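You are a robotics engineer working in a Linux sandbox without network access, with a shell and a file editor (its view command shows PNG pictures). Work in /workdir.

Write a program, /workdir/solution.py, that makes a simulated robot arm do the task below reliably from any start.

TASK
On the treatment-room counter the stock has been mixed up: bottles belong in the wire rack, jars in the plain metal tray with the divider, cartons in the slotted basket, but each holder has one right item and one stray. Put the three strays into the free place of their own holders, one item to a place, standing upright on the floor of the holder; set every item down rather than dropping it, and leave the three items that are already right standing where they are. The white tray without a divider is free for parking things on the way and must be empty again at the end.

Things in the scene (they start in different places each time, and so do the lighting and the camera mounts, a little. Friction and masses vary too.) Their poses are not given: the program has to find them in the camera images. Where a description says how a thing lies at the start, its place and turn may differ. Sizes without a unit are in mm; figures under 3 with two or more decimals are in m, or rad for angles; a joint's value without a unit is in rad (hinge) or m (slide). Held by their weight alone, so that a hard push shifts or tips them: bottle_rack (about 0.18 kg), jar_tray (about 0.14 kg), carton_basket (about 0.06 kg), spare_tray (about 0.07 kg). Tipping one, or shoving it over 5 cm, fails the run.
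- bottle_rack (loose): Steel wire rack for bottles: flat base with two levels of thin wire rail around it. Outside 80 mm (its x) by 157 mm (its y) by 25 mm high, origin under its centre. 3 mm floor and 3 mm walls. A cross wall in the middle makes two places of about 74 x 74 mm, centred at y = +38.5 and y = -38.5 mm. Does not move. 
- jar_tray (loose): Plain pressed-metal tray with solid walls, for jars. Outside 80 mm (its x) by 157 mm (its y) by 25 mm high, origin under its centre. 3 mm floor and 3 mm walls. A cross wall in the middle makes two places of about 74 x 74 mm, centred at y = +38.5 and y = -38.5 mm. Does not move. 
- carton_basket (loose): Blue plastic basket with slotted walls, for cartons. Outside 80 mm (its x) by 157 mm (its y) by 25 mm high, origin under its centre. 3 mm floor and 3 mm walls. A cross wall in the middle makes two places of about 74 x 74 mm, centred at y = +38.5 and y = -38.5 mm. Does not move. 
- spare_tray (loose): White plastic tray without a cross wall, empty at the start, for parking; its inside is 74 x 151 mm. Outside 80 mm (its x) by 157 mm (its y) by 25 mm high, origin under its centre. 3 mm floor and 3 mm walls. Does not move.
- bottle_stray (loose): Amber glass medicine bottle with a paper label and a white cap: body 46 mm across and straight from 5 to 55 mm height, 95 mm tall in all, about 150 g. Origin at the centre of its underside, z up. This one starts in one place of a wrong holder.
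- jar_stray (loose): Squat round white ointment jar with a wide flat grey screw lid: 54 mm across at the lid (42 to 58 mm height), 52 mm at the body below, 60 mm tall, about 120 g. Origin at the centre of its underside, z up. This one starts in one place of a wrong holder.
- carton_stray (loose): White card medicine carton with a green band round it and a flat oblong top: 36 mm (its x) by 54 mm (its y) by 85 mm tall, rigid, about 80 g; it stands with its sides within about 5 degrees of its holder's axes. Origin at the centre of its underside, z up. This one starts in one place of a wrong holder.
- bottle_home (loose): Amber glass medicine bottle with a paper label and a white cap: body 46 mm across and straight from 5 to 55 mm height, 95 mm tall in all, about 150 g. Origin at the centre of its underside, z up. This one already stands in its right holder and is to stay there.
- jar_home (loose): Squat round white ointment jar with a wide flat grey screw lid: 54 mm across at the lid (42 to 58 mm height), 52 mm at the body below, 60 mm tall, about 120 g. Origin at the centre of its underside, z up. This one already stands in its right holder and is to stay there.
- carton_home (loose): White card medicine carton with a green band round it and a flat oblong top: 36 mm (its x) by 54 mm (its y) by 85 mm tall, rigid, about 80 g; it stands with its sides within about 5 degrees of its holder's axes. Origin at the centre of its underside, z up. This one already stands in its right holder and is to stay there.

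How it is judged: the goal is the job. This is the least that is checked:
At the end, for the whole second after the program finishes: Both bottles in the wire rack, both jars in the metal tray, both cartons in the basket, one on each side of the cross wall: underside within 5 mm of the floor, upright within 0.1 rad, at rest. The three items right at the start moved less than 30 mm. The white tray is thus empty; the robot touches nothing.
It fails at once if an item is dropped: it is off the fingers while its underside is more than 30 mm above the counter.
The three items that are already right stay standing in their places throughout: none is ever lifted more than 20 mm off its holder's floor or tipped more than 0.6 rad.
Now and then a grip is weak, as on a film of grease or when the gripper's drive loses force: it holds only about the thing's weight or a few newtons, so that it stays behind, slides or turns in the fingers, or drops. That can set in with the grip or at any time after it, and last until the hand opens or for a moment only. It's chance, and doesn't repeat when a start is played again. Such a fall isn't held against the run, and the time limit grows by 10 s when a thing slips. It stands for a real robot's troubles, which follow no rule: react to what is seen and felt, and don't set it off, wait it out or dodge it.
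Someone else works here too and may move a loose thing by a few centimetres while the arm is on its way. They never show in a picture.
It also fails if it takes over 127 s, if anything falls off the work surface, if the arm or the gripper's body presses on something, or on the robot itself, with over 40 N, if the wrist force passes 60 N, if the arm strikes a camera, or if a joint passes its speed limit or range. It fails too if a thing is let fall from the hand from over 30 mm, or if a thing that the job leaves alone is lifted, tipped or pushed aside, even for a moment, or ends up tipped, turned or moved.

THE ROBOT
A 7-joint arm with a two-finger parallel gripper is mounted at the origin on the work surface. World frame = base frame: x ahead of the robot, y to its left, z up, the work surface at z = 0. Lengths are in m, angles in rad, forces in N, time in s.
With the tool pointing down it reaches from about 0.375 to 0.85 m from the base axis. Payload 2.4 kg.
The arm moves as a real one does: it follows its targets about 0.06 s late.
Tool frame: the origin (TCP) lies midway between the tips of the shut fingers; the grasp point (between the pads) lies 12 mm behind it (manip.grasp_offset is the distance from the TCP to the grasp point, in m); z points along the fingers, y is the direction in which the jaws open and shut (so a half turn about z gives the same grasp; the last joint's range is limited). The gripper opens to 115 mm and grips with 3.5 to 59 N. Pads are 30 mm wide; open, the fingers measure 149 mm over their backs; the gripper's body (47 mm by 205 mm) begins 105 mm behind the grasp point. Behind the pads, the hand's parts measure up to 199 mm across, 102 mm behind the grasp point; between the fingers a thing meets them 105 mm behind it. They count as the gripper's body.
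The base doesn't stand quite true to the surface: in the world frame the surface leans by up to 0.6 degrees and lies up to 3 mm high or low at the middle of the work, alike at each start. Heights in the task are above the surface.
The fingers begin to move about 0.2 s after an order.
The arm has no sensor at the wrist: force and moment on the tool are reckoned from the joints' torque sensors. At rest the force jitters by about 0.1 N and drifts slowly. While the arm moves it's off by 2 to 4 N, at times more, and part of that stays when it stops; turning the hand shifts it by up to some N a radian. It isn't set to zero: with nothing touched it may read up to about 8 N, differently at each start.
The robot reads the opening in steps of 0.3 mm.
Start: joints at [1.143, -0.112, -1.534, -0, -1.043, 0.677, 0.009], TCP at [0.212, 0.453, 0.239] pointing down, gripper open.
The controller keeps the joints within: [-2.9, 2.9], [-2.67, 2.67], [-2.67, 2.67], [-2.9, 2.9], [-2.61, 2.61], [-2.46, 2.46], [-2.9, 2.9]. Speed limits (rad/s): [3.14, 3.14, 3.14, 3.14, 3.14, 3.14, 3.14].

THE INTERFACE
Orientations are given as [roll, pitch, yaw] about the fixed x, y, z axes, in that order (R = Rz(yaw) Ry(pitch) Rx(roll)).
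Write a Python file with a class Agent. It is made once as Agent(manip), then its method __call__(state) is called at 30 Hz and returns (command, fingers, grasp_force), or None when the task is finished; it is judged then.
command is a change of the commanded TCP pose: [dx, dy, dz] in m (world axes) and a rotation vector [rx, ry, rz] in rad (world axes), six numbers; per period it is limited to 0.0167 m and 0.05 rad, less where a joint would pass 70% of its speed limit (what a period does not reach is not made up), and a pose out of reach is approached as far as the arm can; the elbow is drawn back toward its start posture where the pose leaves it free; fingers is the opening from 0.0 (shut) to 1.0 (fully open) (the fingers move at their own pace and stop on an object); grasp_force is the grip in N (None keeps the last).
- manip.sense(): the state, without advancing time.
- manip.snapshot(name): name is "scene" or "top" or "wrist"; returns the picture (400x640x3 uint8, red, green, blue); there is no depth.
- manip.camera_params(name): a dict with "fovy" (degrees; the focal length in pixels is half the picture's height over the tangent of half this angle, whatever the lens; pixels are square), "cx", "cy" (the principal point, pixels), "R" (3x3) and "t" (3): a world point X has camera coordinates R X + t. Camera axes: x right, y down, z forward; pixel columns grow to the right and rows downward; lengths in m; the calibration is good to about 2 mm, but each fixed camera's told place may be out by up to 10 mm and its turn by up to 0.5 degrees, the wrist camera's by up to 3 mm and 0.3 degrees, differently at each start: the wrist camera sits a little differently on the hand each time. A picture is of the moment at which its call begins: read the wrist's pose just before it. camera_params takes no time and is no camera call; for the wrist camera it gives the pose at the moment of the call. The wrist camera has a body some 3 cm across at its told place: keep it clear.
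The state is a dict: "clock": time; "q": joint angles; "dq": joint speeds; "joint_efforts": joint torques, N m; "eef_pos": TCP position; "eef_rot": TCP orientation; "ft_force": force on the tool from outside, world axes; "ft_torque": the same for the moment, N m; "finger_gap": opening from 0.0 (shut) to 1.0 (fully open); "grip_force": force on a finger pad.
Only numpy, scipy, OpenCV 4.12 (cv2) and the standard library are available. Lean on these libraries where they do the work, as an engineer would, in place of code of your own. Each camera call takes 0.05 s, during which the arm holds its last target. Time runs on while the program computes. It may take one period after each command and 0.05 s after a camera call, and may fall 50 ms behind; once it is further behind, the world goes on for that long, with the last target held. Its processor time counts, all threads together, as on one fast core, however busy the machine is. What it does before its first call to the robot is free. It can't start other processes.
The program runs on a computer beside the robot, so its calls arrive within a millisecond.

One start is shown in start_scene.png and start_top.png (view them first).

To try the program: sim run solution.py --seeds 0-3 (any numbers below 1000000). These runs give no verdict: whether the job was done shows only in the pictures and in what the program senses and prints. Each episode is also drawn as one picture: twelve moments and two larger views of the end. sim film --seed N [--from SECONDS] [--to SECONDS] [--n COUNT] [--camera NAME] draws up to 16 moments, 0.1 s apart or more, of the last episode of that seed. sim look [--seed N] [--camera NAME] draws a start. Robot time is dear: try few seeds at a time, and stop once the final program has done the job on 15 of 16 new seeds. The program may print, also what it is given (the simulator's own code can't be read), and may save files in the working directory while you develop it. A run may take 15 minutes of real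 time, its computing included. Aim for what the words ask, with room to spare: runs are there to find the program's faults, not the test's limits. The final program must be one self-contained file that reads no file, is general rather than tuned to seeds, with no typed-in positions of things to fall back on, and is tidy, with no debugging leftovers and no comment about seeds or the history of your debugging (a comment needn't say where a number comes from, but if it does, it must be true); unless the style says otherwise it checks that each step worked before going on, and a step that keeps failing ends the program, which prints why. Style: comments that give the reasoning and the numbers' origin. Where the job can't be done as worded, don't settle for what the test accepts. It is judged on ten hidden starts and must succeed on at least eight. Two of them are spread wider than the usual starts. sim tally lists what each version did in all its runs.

View /workdir/start_scene.png

View /workdir/start_top.png

```bash
cd /workdir; ls -la; sim --help; nproc; python3 -V; python3 -c "import numpy, scipy, cv2; print(numpy.__version__, scipy.__version__, cv2.__version__)"
```

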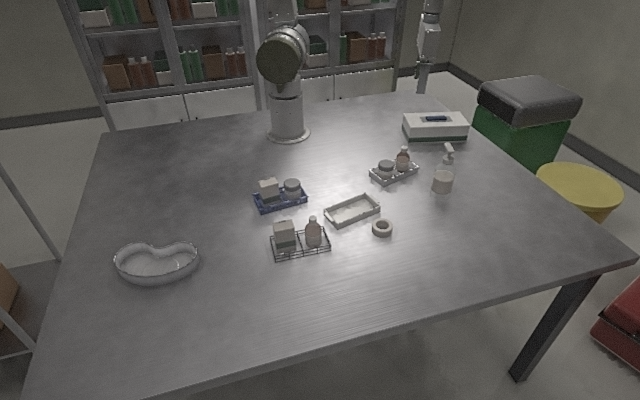

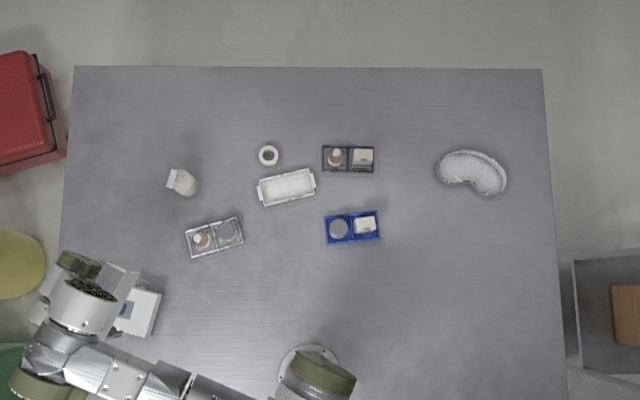

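```text
total 636
drwxr-xr-x  3 agent agent   4096 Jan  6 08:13 .
drwxr-xr-x 23 root  root    4096 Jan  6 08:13 ..
drwxr-xr-x  2 agent agent   4096 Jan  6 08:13 pics
-rw-r--r--  1 agent agent 340415 Jan  1  1970 start_scene.png
-rw-r--r--  1 agent agent 294765 Jan  1  1970 start_top.png
usage: sim [-h] {run,look,film,tally} ...

positional arguments:
  {run,look,film,tally}

options:
  -h, --help            show this help message and exit
4
Python 3.13.15
2.3.5 1.16.1 4.12.0
```

```bash
cd /workdir; for c in run look film tally; do sim $c --help; done; for s in 1 2 3; do sim look --seed $s --camera top; done; sim look --seed 1 --camera wrist; ls pics
```

```text
usage: sim run [-h] [--seeds SEEDS] [--film] program

positional arguments:
  program

options:
  -h, --help     show this help message and exit
  --seeds SEEDS
  --film
usage: sim look [-h] [--seed SEED] [--camera CAMERA]

options:
  -h, --help       show this help message and exit
  --seed SEED
  --camera CAMERA
usage: sim film [-h] [--seed SEED] [--from START] [--to STOP] [--n N]
                [--camera CAMERA]

options:
  -h, --help       show this help message and exit
  --seed SEED
  --from START
  --to STOP
  --n N
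  --camera CAMERA
usage: sim tally [-h] [program]

positional arguments:
  program

options:
  -h, --help  show this help message and exit
picture: /workdir/pics/look_1.png
picture: /workdir/pics/look_2.png
picture: /workdir/pics/look_3.png
picture: /workdir/pics/look_4.png
look_1.png
look_2.png
look_3.png
look_4.png
```

```bash
cd /workdir; for s in 4 5 6 7 8 9; do sim look --seed $s --camera top; done; python3 -c "
import cv2,numpy as np
im=[cv2.imread(f'pics/look_{i}.png') for i in range(1,11)]
print([i.shape for i in im])
t=im[:3]+im[4:]
cv2.imwrite('m.png',np.vstack([np.hstack(t[i:i+3]) for i in (0,3,6)]))
"
```

View /workdir/m.png

View /workdir/pics/look_4.png

```text
picture: /workdir/pics/look_5.png
picture: /workdir/pics/look_6.png
picture: /workdir/pics/look_7.png
picture: /workdir/pics/look_8.png
picture: /workdir/pics/look_9.png
picture: /workdir/pics/look_10.png
[(400, 640, 3), (400, 640, 3), (400, 640, 3), (400, 640, 3), (400, 640, 3), (400, 640, 3), (400, 640, 3), (400, 640, 3), (400, 640, 3), (400, 640, 3)]
```

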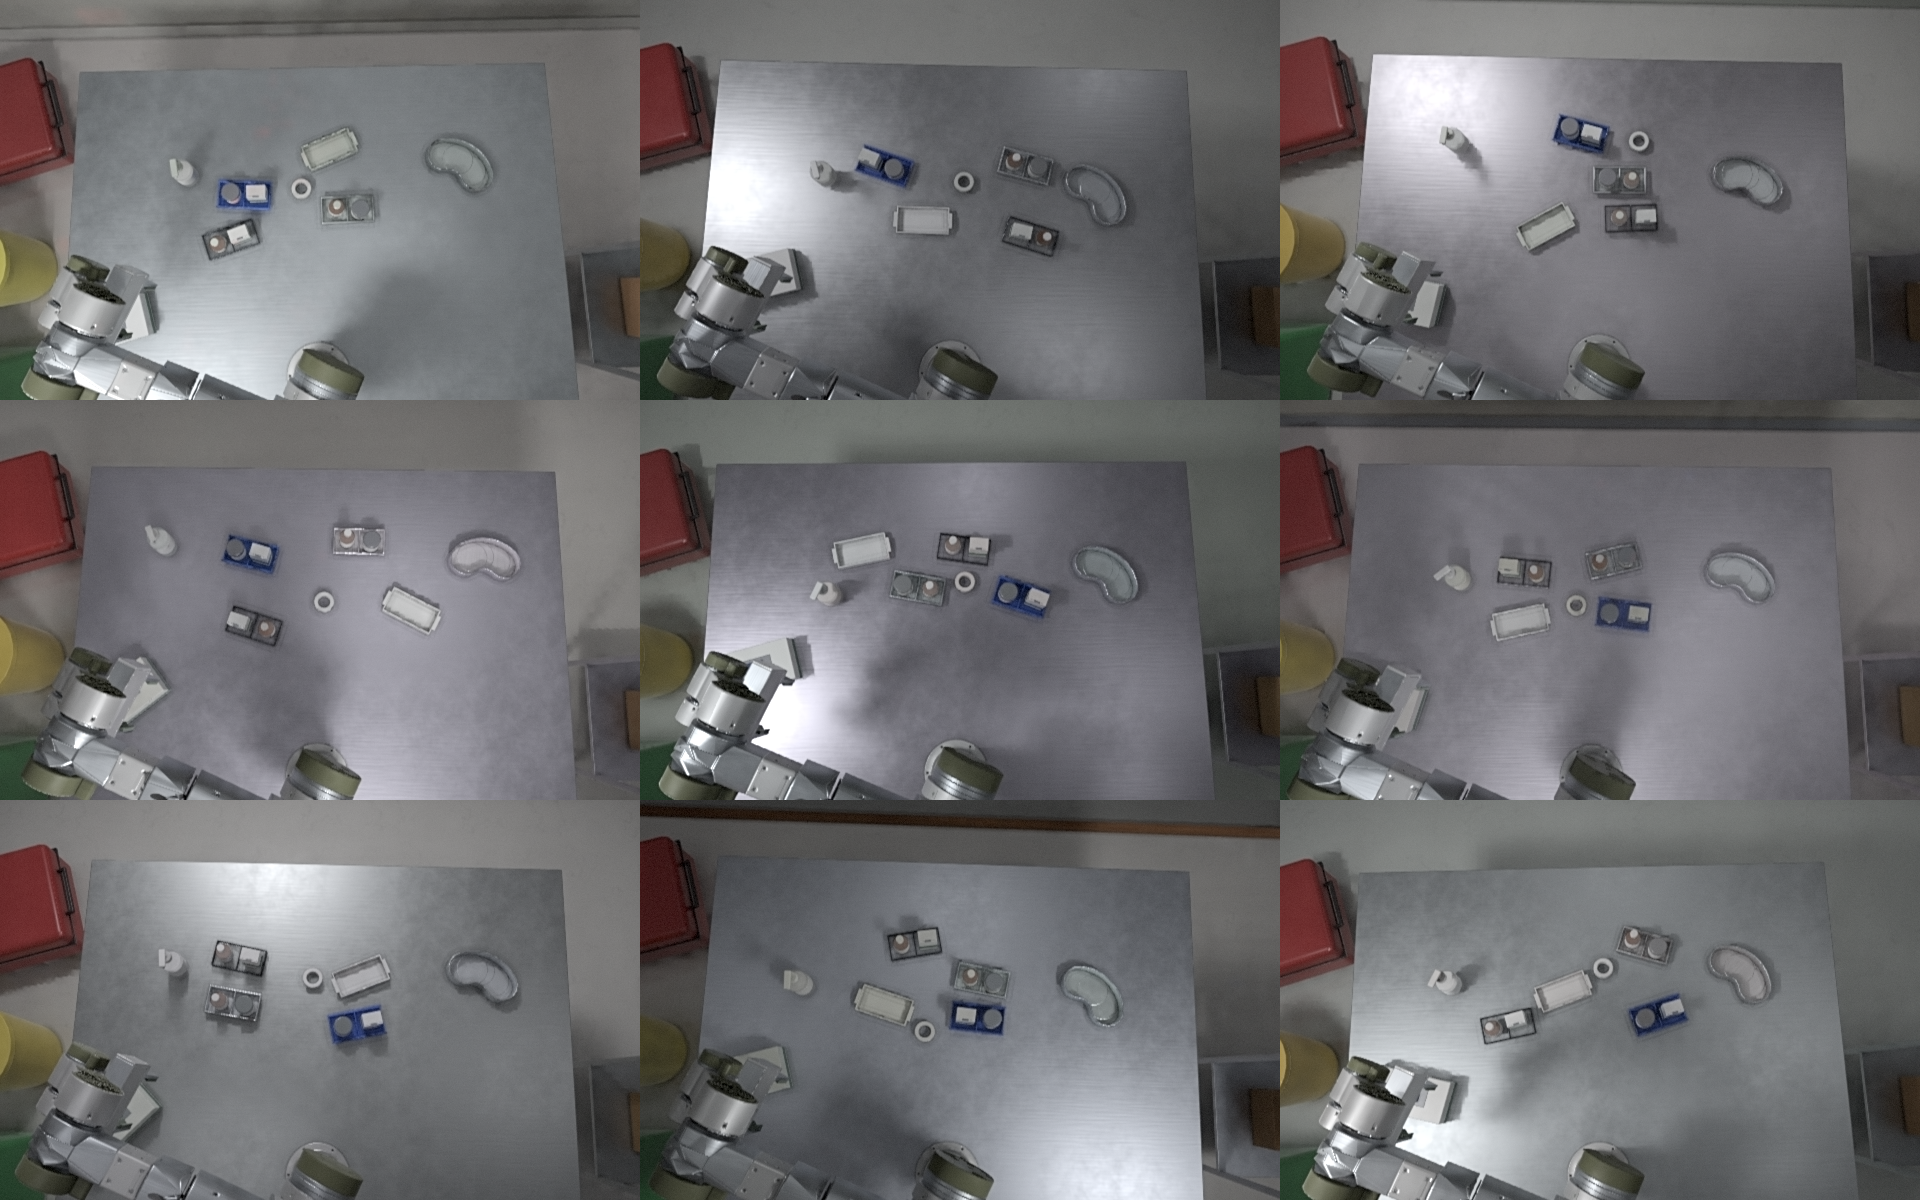

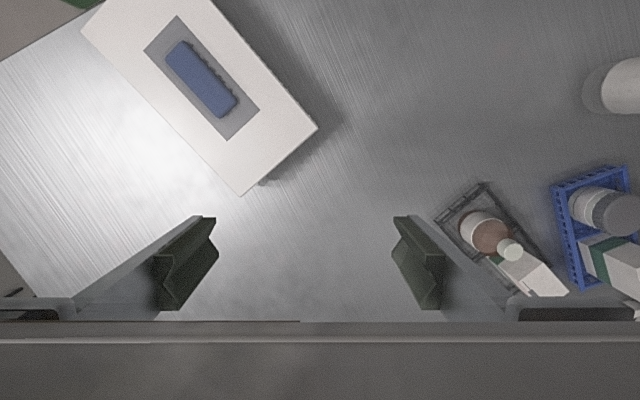

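```bash
cd /workdir; mkdir -p data; cat > probe.py <<'E'
import numpy as np, cv2, pickle, time
from scipy.spatial.transform import Rotation as Rot
np.set_printoptions(precision=4,suppress=True)
class Agent:
    def __init__(s,m):
        s.m=m; s.g=s.run(); s.rec=[]
    def __call__(s,st):
        s.st=st
        return next(s.g,None)
    def snap(s,n):
        p=s.m.camera_params(n); st=s.m.sense(); s.rec.append((n,p,st,s.m.snapshot(n)))
    def run(s):
        print(s.st, s.m.grasp_offset, [a for a in dir(s.m) if a[0]!='_'])
        for n in('top','scene','wrist'):
            s.snap(n); print(n,s.rec[-1][1])
        pickle.dump(s.rec,open('data/p0.pkl','wb'))
        yield np.zeros(6),1.0,None
E
sim run probe.py --seeds 0
```

```text
seed 0: ran (1.48 s)
  peaks (forces smoothed over 0.04 s; joint_speed as a share of its limit): {'wrist_N': 1.19, 'joint_speed': 0.01}
  printed:
    {'clock': 0.0, 'q': array([ 1.1428, -0.1066, -1.5443,  0.0014, -1.0454,  0.6767,  0.0088]), 'dq': array([-0.0041,  0.0197, -0.0272,  0.0035, -0.0101,  0.0064,  0.0003]), 'joint_efforts': array([  0.208 , -35.2163,  39.6446,  -1.5284,   1.8504,   0.9467,
             0.1341]), 'eef_pos': array([0.2084, 0.4479, 0.23  ]), 'eef_rot': array([ 3.1404, -0.0182, -2.0074]), 'ft_force': array([ 1.857 ,  1.7726, -2.8545]), 'ft_torque': array([ 0.3979, -0.2202,  0.1208]), 'grip_force': 0.0, 'finger_gap': 1.0002167880679846} 0.0115 ['Unreachable', 'camera_params', 'grasp_offset', 'sense', 'snapshot']
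    top {'fovy': 43.59885069257568, 'cx': 316.53404829780646, 'cy': 200.07024043641235, 'R': array([[-0.0102, -0.9999, -0.0029],
           [-0.9881,  0.0105, -0.1536],
           [ 0.1536,  0.0013, -0.9881]]), 't': array([-0.0057,  0.5082,  1.4346])}
    scene {'fovy': 56.397066859854355, 'cx': 317.168387472053, 'cy': 201.75839765542304, 'R': array([[ 0.3028,  0.953 ,  0.009 ],
           [ 0.6212, -0.1902, -0.7602],
           [-0.7228,  0.2358, -0.6496]]), 't': array([-0.1547, -0.2749,  1.5407])}
    wrist {'fovy': 66.01524276070764, 'cx': 317.63580142377356, 'cy': 196.76622126500408, 'R': array([[ 0.9061, -0.423 , -0.0009],
           [-0.4098, -0.8784,  0.2461],
           [-0.1049, -0.2227, -0.9692]]), 't': array([-0.0036,  0.4464,  0.5466])}
seed 0 drawn, picture: /workdir/pics/film_1_0.png
1 run
```

```bash
cd /workdir; python3 -c "
import pickle,numpy as np,cv2
from scipy.spatial.transform import Rotation as Rot
np.set_printoptions(precision=4,suppress=True)
r=pickle.load(open('data/p0.pkl','rb'))
for n,p,st,im in r:
  print(n,-p['R'].T@p['t'])
T=Rot.from_euler('xyz',st['eef_rot']).as_matrix()
print(T.T@(-p['R'].T@p['t']-st['eef_pos'])); print(T.T@p['R'].T); print(T)
cv2.imwrite('m.png',cv2.resize(r[0][3][120:280,150:420,::-1],None,fx=5,fy=5,interpolation=cv2.INTER_CUBIC))
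"
```

View /workdir/m.png

View /workdir/pics/film_1_0.png

```text
top [ 0.2817 -0.0128  1.4956]
scene [ 1.3312 -0.2682  0.7933]
wrist [0.2436 0.5123 0.4199]
[-0.0699 -0.0045 -0.1918]
[[ 0.0002  0.9738  0.2272]
 [-1.      0.0003 -0.0003]
 [-0.0004 -0.2272  0.9738]]
[[-0.4227 -0.9062 -0.0094]
 [-0.9061  0.4228 -0.0171]
 [ 0.0195  0.0013 -0.9998]]
```

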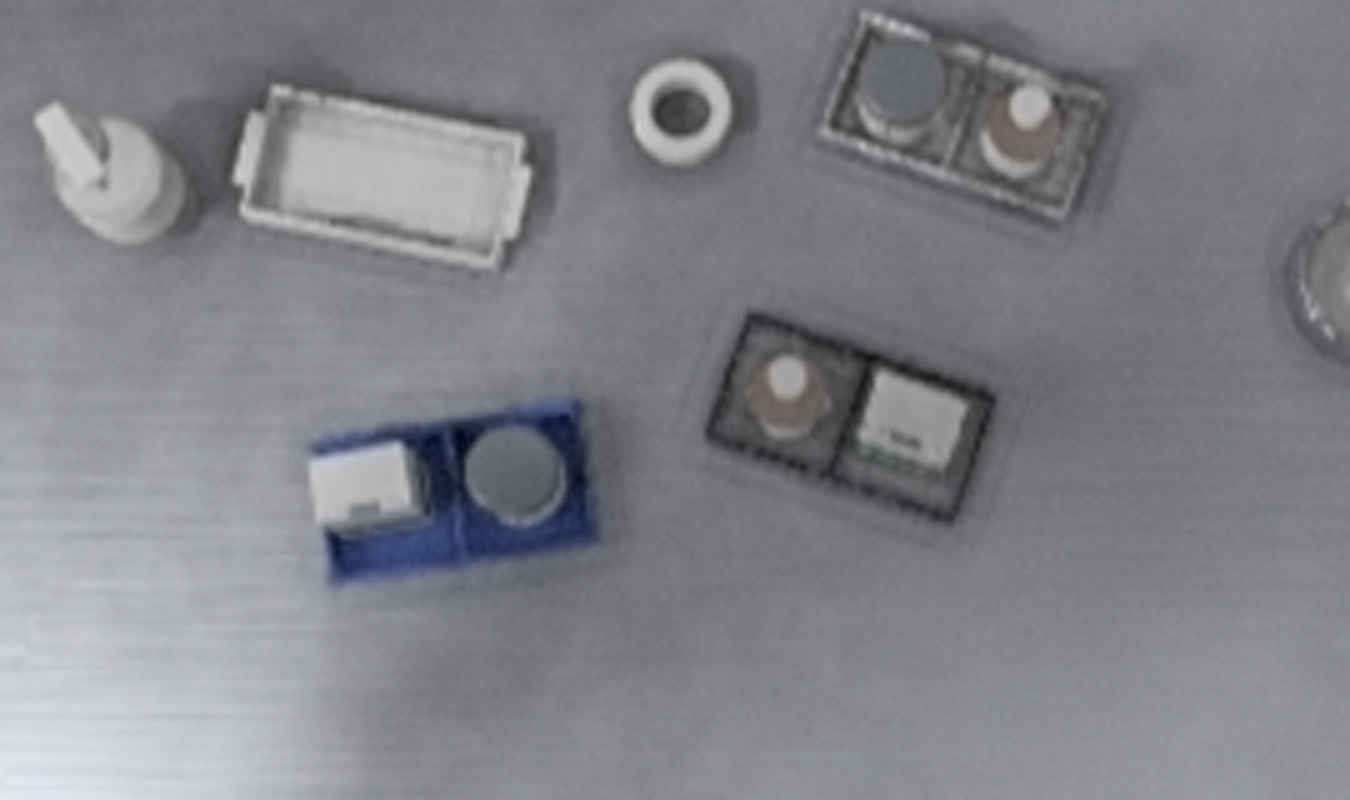

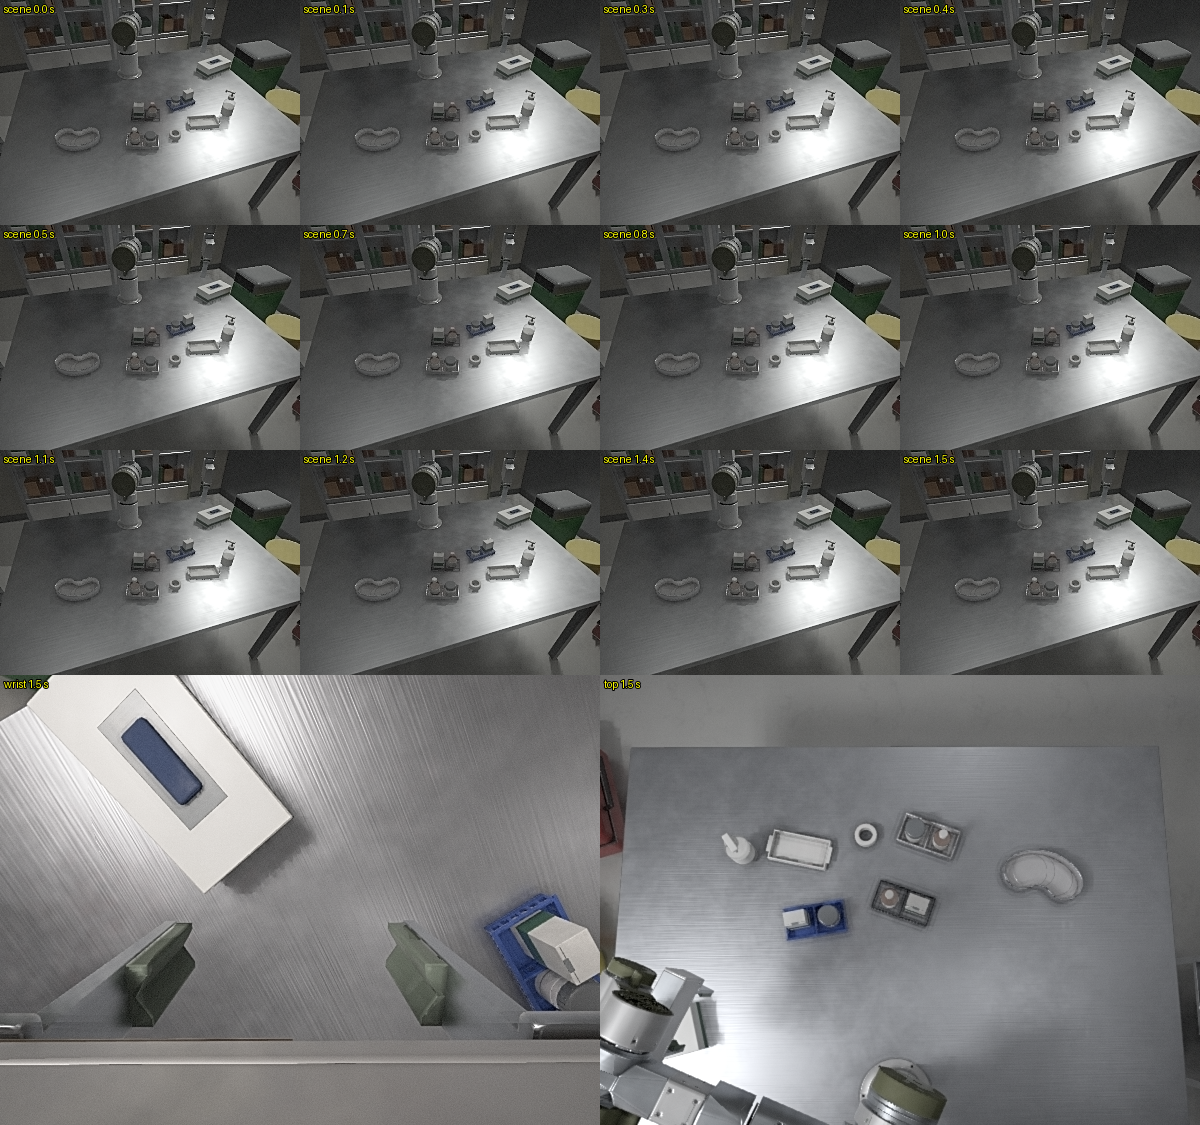

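```bash
cd /workdir; mkdir -p looks; time (for s in $(seq 0 59); do f=$(sim look --seed $s --camera top | awk '{print $2}'); mv $f looks/top_$s.png; done); python3 -c "
import cv2,numpy as np
t=[cv2.imread(f'looks/top_{i}.png')[70:310,120:520] for i in range(10,40)]
cv2.imwrite('m.png',np.vstack([np.hstack(t[i:i+5]) for i in range(0,30,5)]))
"
```

View /workdir/m.png

```text

real	3m40.437s
user	0m2.323s
sys	0m0.646s
```

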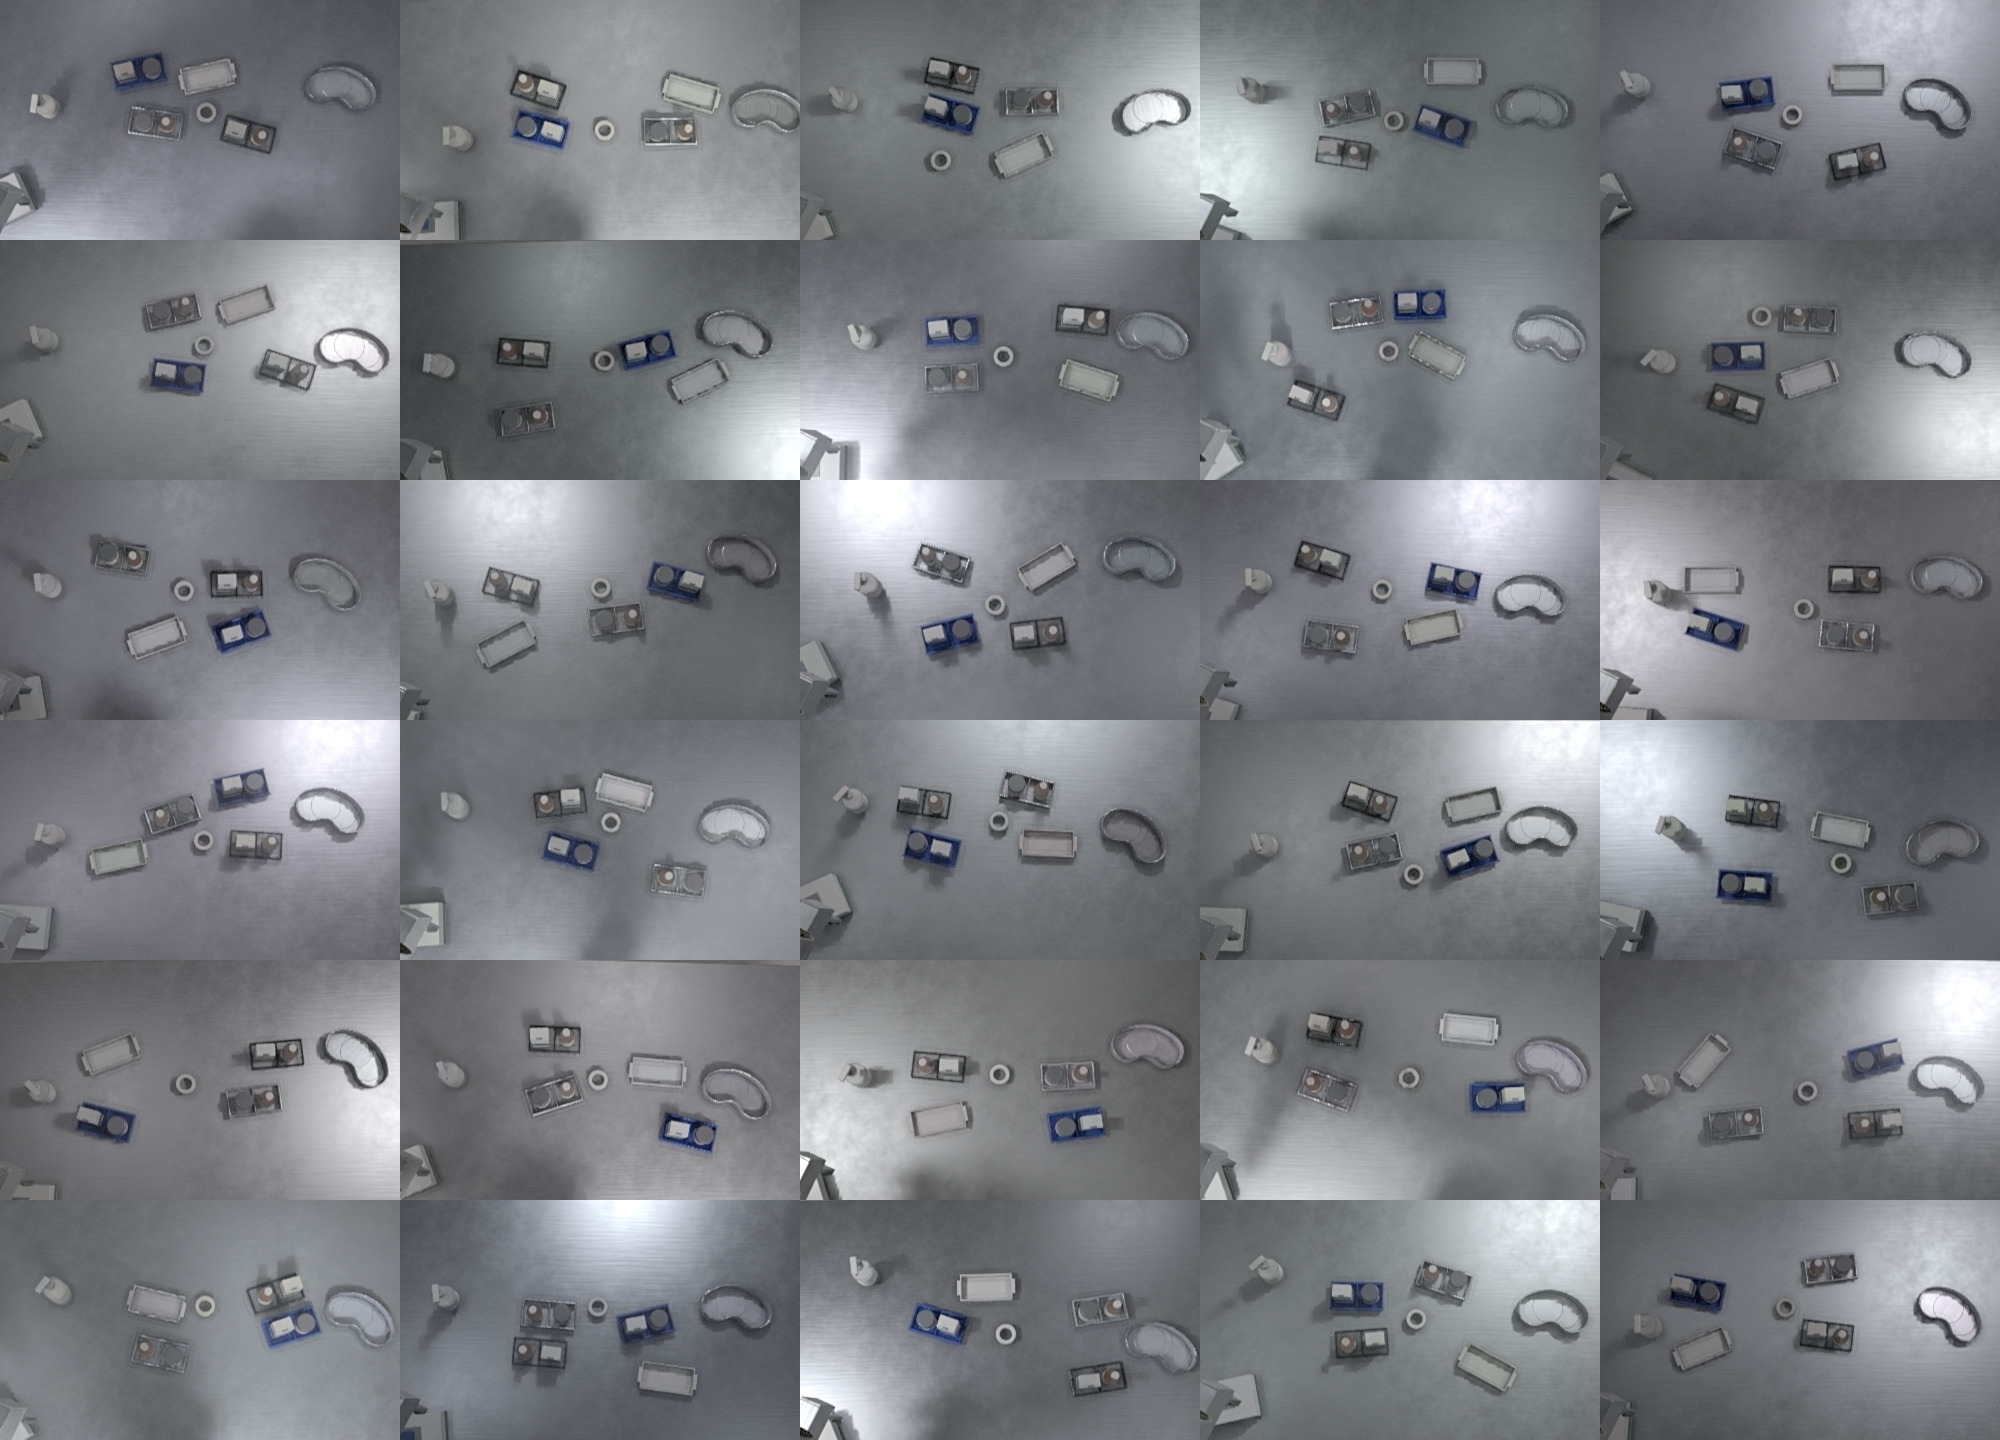

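```bash
cd /workdir; cat > coarse.py <<'E'
import numpy as np, cv2, pickle, time
def rot2(a): return np.array([[np.cos(a),-np.sin(a)],[np.sin(a),np.cos(a)]])
class View:
    def __init__(s,img,p):
        s.img=img; f=img.shape[0]/2/np.tan(np.radians(p['fovy'])/2)
        s.K=np.array([[f,0,p['cx']],[0,f,p['cy']],[0,0,1]]); s.R=np.array(p['R']); s.t=np.array(p['t'])
        s.log=np.log(img.astype(np.float32)+20)
    def project(s,X):
        c=(np.asarray(X)@s.R.T+s.t)@s.K.T
        return c[...,:2]/c[...,2:]
    def plan(s,src,c,yaw,z,half,res):
        n=np.round(np.array(half)/res).astype(int)
        A=np.zeros((3,3)); A[:2,:2]=rot2(yaw)*res; A[:2,2]=c-rot2(yaw)@(n*res); A[2,2]=z
        H=s.R@A; H[:,2]+=s.t
        return cv2.warpPerspective(src,s.K@H,tuple(2*n+1),flags=cv2.INTER_LINEAR|cv2.WARP_INVERSE_MAP,borderMode=cv2.BORDER_REPLICATE),n
def find(v):
    res=.003; c=np.array([.55,0.]); out=[]
    for yaw in np.radians(np.arange(-90,90,4)):
        P,n=v.plan(v.log,c,yaw,.025,(.5,.5),res)
        gx=np.abs(cv2.Sobel(P,-1,1,0,scale=1/8)); gy=np.abs(cv2.Sobel(P,-1,0,1,scale=1/8))
        gx=cv2.blur(cv2.transform(gx,np.ones((1,3))/3),(3,1)); gy=cv2.blur(cv2.transform(gy,np.ones((1,3))/3),(1,3))
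        e=(gx-gy)/(gx+gy+.03)
        L=np.sqrt(np.maximum(cv2.blur(e,(1,49)),0)); S=np.sqrt(np.maximum(cv2.blur(-e,(23,1)),0))
        sc=(np.roll(L,13,1)+np.roll(L,-13,1)+np.roll(S,26,0)+np.roll(S,-26,0))/4
        pk=(sc==cv2.dilate(sc,np.ones((9,9))))&(sc>.3)
        for r,cc in zip(*np.nonzero(pk)):
            xy=c+rot2(yaw)@((np.array([cc,r])-n)*res)
            if .33<np.hypot(*xy)<.9 and xy[0]>.25: out.append((sc[r,cc],xy,yaw))
    out.sort(key=lambda o:-o[0]); keep=[]
    for o in out:
        box=lambda o:(tuple(o[1]*1000),(70,147),np.degrees(o[2]))
        if all(cv2.rotatedRectangleIntersection(box(o),box(k))[0]==0 for k in keep): keep.append(o)
        if len(keep)==6: break
    return keep
if __name__=='__main__':
    p=pickle.load(open('data/p0.pkl','rb'))[0][1]; T=[]
    for i in range(60):
        im=cv2.imread(f'looks/top_{i}.png'); v=View(im[...,::-1],p); t=time.time(); k=find(v)
        print(i,[round(float(o[0]),2) for o in k],round(time.time()-t,2))
        for j,o in enumerate(k[:5]):
            C=np.array([[1,1],[1,-1],[-1,-1],[-1,1]])*[.04,.0785]@rot2(o[2]).T+o[1]
            cv2.polylines(im,[np.int32(v.project(np.c_[C,[.025]*4]))],True,(0,255,0) if j<4 else (0,0,255))
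        T.append(im[90:290,140:470])
    cv2.imwrite('m.png',np.vstack([np.hstack(T[i:i+6]) for i in range(0,60,6)]))
E
python3 coarse.py
```

View /workdir/m.png

```text
0 [0.75, 0.73, 0.72, 0.68, 0.48, 0.46] 0.21
1 [0.76, 0.74, 0.65, 0.65, 0.48, 0.45] 0.21
2 [0.75, 0.72, 0.71, 0.7, 0.59, 0.5] 0.22
3 [0.8, 0.75, 0.75, 0.74, 0.54, 0.51] 0.22
4 [0.74, 0.74, 0.73, 0.65, 0.51, 0.44] 0.22
5 [0.8, 0.75, 0.74, 0.67, 0.59, 0.51] 0.22
6 [0.77, 0.73, 0.68, 0.6, 0.49, 0.47] 0.2
7 [0.77, 0.74, 0.73, 0.72, 0.66, 0.51] 0.19
8 [0.84, 0.81, 0.7, 0.67, 0.52, 0.48] 0.22
9 [0.81, 0.76, 0.7, 0.66, 0.52, 0.5] 0.2
10 [0.78, 0.75, 0.67, 0.64, 0.55, 0.46] 0.19
11 [0.8, 0.8, 0.75, 0.75, 0.59, 0.48] 0.17
12 [0.77, 0.76, 0.71, 0.66, 0.49, 0.47] 0.19
13 [0.79, 0.75, 0.72, 0.65, 0.57, 0.51] 0.19
14 [0.79, 0.78, 0.77, 0.67, 0.58, 0.48] 0.22
15 [0.8, 0.79, 0.73, 0.72, 0.61, 0.48] 0.21
16 [0.8, 0.79, 0.71, 0.68, 0.54, 0.46] 0.21
17 [0.78, 0.74, 0.7, 0.7, 0.51, 0.51] 0.21
18 [0.81, 0.73, 0.64, 0.61, 0.5, 0.49] 0.2
19 [0.8, 0.75, 0.71, 0.7, 0.55, 0.45] 0.2
20 [0.8, 0.74, 0.74, 0.64, 0.48, 0.46] 0.2
21 [0.76, 0.75, 0.75, 0.69, 0.53, 0.48] 0.2
22 [0.78, 0.77, 0.76, 0.73, 0.54, 0.47] 0.2
23 [0.8, 0.8, 0.75, 0.65, 0.55, 0.5] 0.21
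24 [0.8, 0.75, 0.74, 0.66, 0.52, 0.49] 0.2
25 [0.78, 0.77, 0.76, 0.71, 0.55, 0.49] 0.21
26 [0.75, 0.74, 0.7, 0.66, 0.53, 0.49] 0.21
27 [0.76, 0.75, 0.74, 0.74, 0.54, 0.51] 0.2
28 [0.79, 0.78, 0.78, 0.72, 0.54, 0.5] 0.2
29 [0.8, 0.74, 0.73, 0.7, 0.51, 0.47] 0.21
30 [0.81, 0.74, 0.68, 0.67, 0.57, 0.5] 0.2
31 [0.82, 0.76, 0.74, 0.72, 0.51, 0.46] 0.18
32 [0.8, 0.76, 0.75, 0.67, 0.53, 0.5] 0.19
33 [0.76, 0.74, 0.7, 0.63, 0.53, 0.45] 0.2
34 [0.72, 0.71, 0.71, 0.7, 0.51, 0.45] 0.18
35 [0.75, 0.67, 0.67, 0.63, 0.55, 0.45] 0.18
36 [0.75, 0.73, 0.73, 0.67, 0.49, 0.48] 0.18
37 [0.76, 0.76, 0.74, 0.71, 0.53, 0.51] 0.18
38 [0.8, 0.79, 0.75, 0.71, 0.56, 0.51] 0.19
39 [0.79, 0.79, 0.74, 0.69, 0.55, 0.44] 0.2
40 [0.83, 0.76, 0.76, 0.69, 0.53, 0.52] 0.19
41 [0.75, 0.73, 0.71, 0.68, 0.54, 0.48] 0.19
42 [0.77, 0.76, 0.72, 0.67, 0.52, 0.51] 0.2
43 [0.79, 0.71, 0.69, 0.67, 0.54, 0.44] 0.2
44 [0.8, 0.78, 0.75, 0.66, 0.5, 0.47] 0.22
45 [0.8, 0.77, 0.7, 0.67, 0.51, 0.5] 0.21
46 [0.79, 0.72, 0.68, 0.65, 0.55, 0.52] 0.21
47 [0.81, 0.72, 0.7, 0.7, 0.51, 0.48] 0.21
48 [0.79, 0.73, 0.72, 0.71, 0.58, 0.56] 0.21
49 [0.78, 0.75, 0.71, 0.68, 0.51, 0.48] 0.22
50 [0.81, 0.72, 0.69, 0.66, 0.51, 0.46] 0.2
51 [0.73, 0.65, 0.65, 0.64, 0.54, 0.48] 0.22
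52 [0.79, 0.77, 0.71, 0.64, 0.56, 0.48] 0.2
53 [0.8, 0.73, 0.71, 0.7, 0.55, 0.47] 0.2
54 [0.73, 0.72, 0.62, 0.61, 0.52, 0.48] 0.2
55 [0.81, 0.76, 0.7, 0.66, 0.52, 0.49] 0.21
56 [0.82, 0.82, 0.7, 0.64, 0.51, 0.43] 0.22
57 [0.83, 0.77, 0.71, 0.61, 0.57, 0.51] 0.19
58 [0.76, 0.75, 0.65, 0.59, 0.48, 0.42] 0.19
59 [0.76, 0.72, 0.71, 0.7, 0.54, 0.52] 0.21
```

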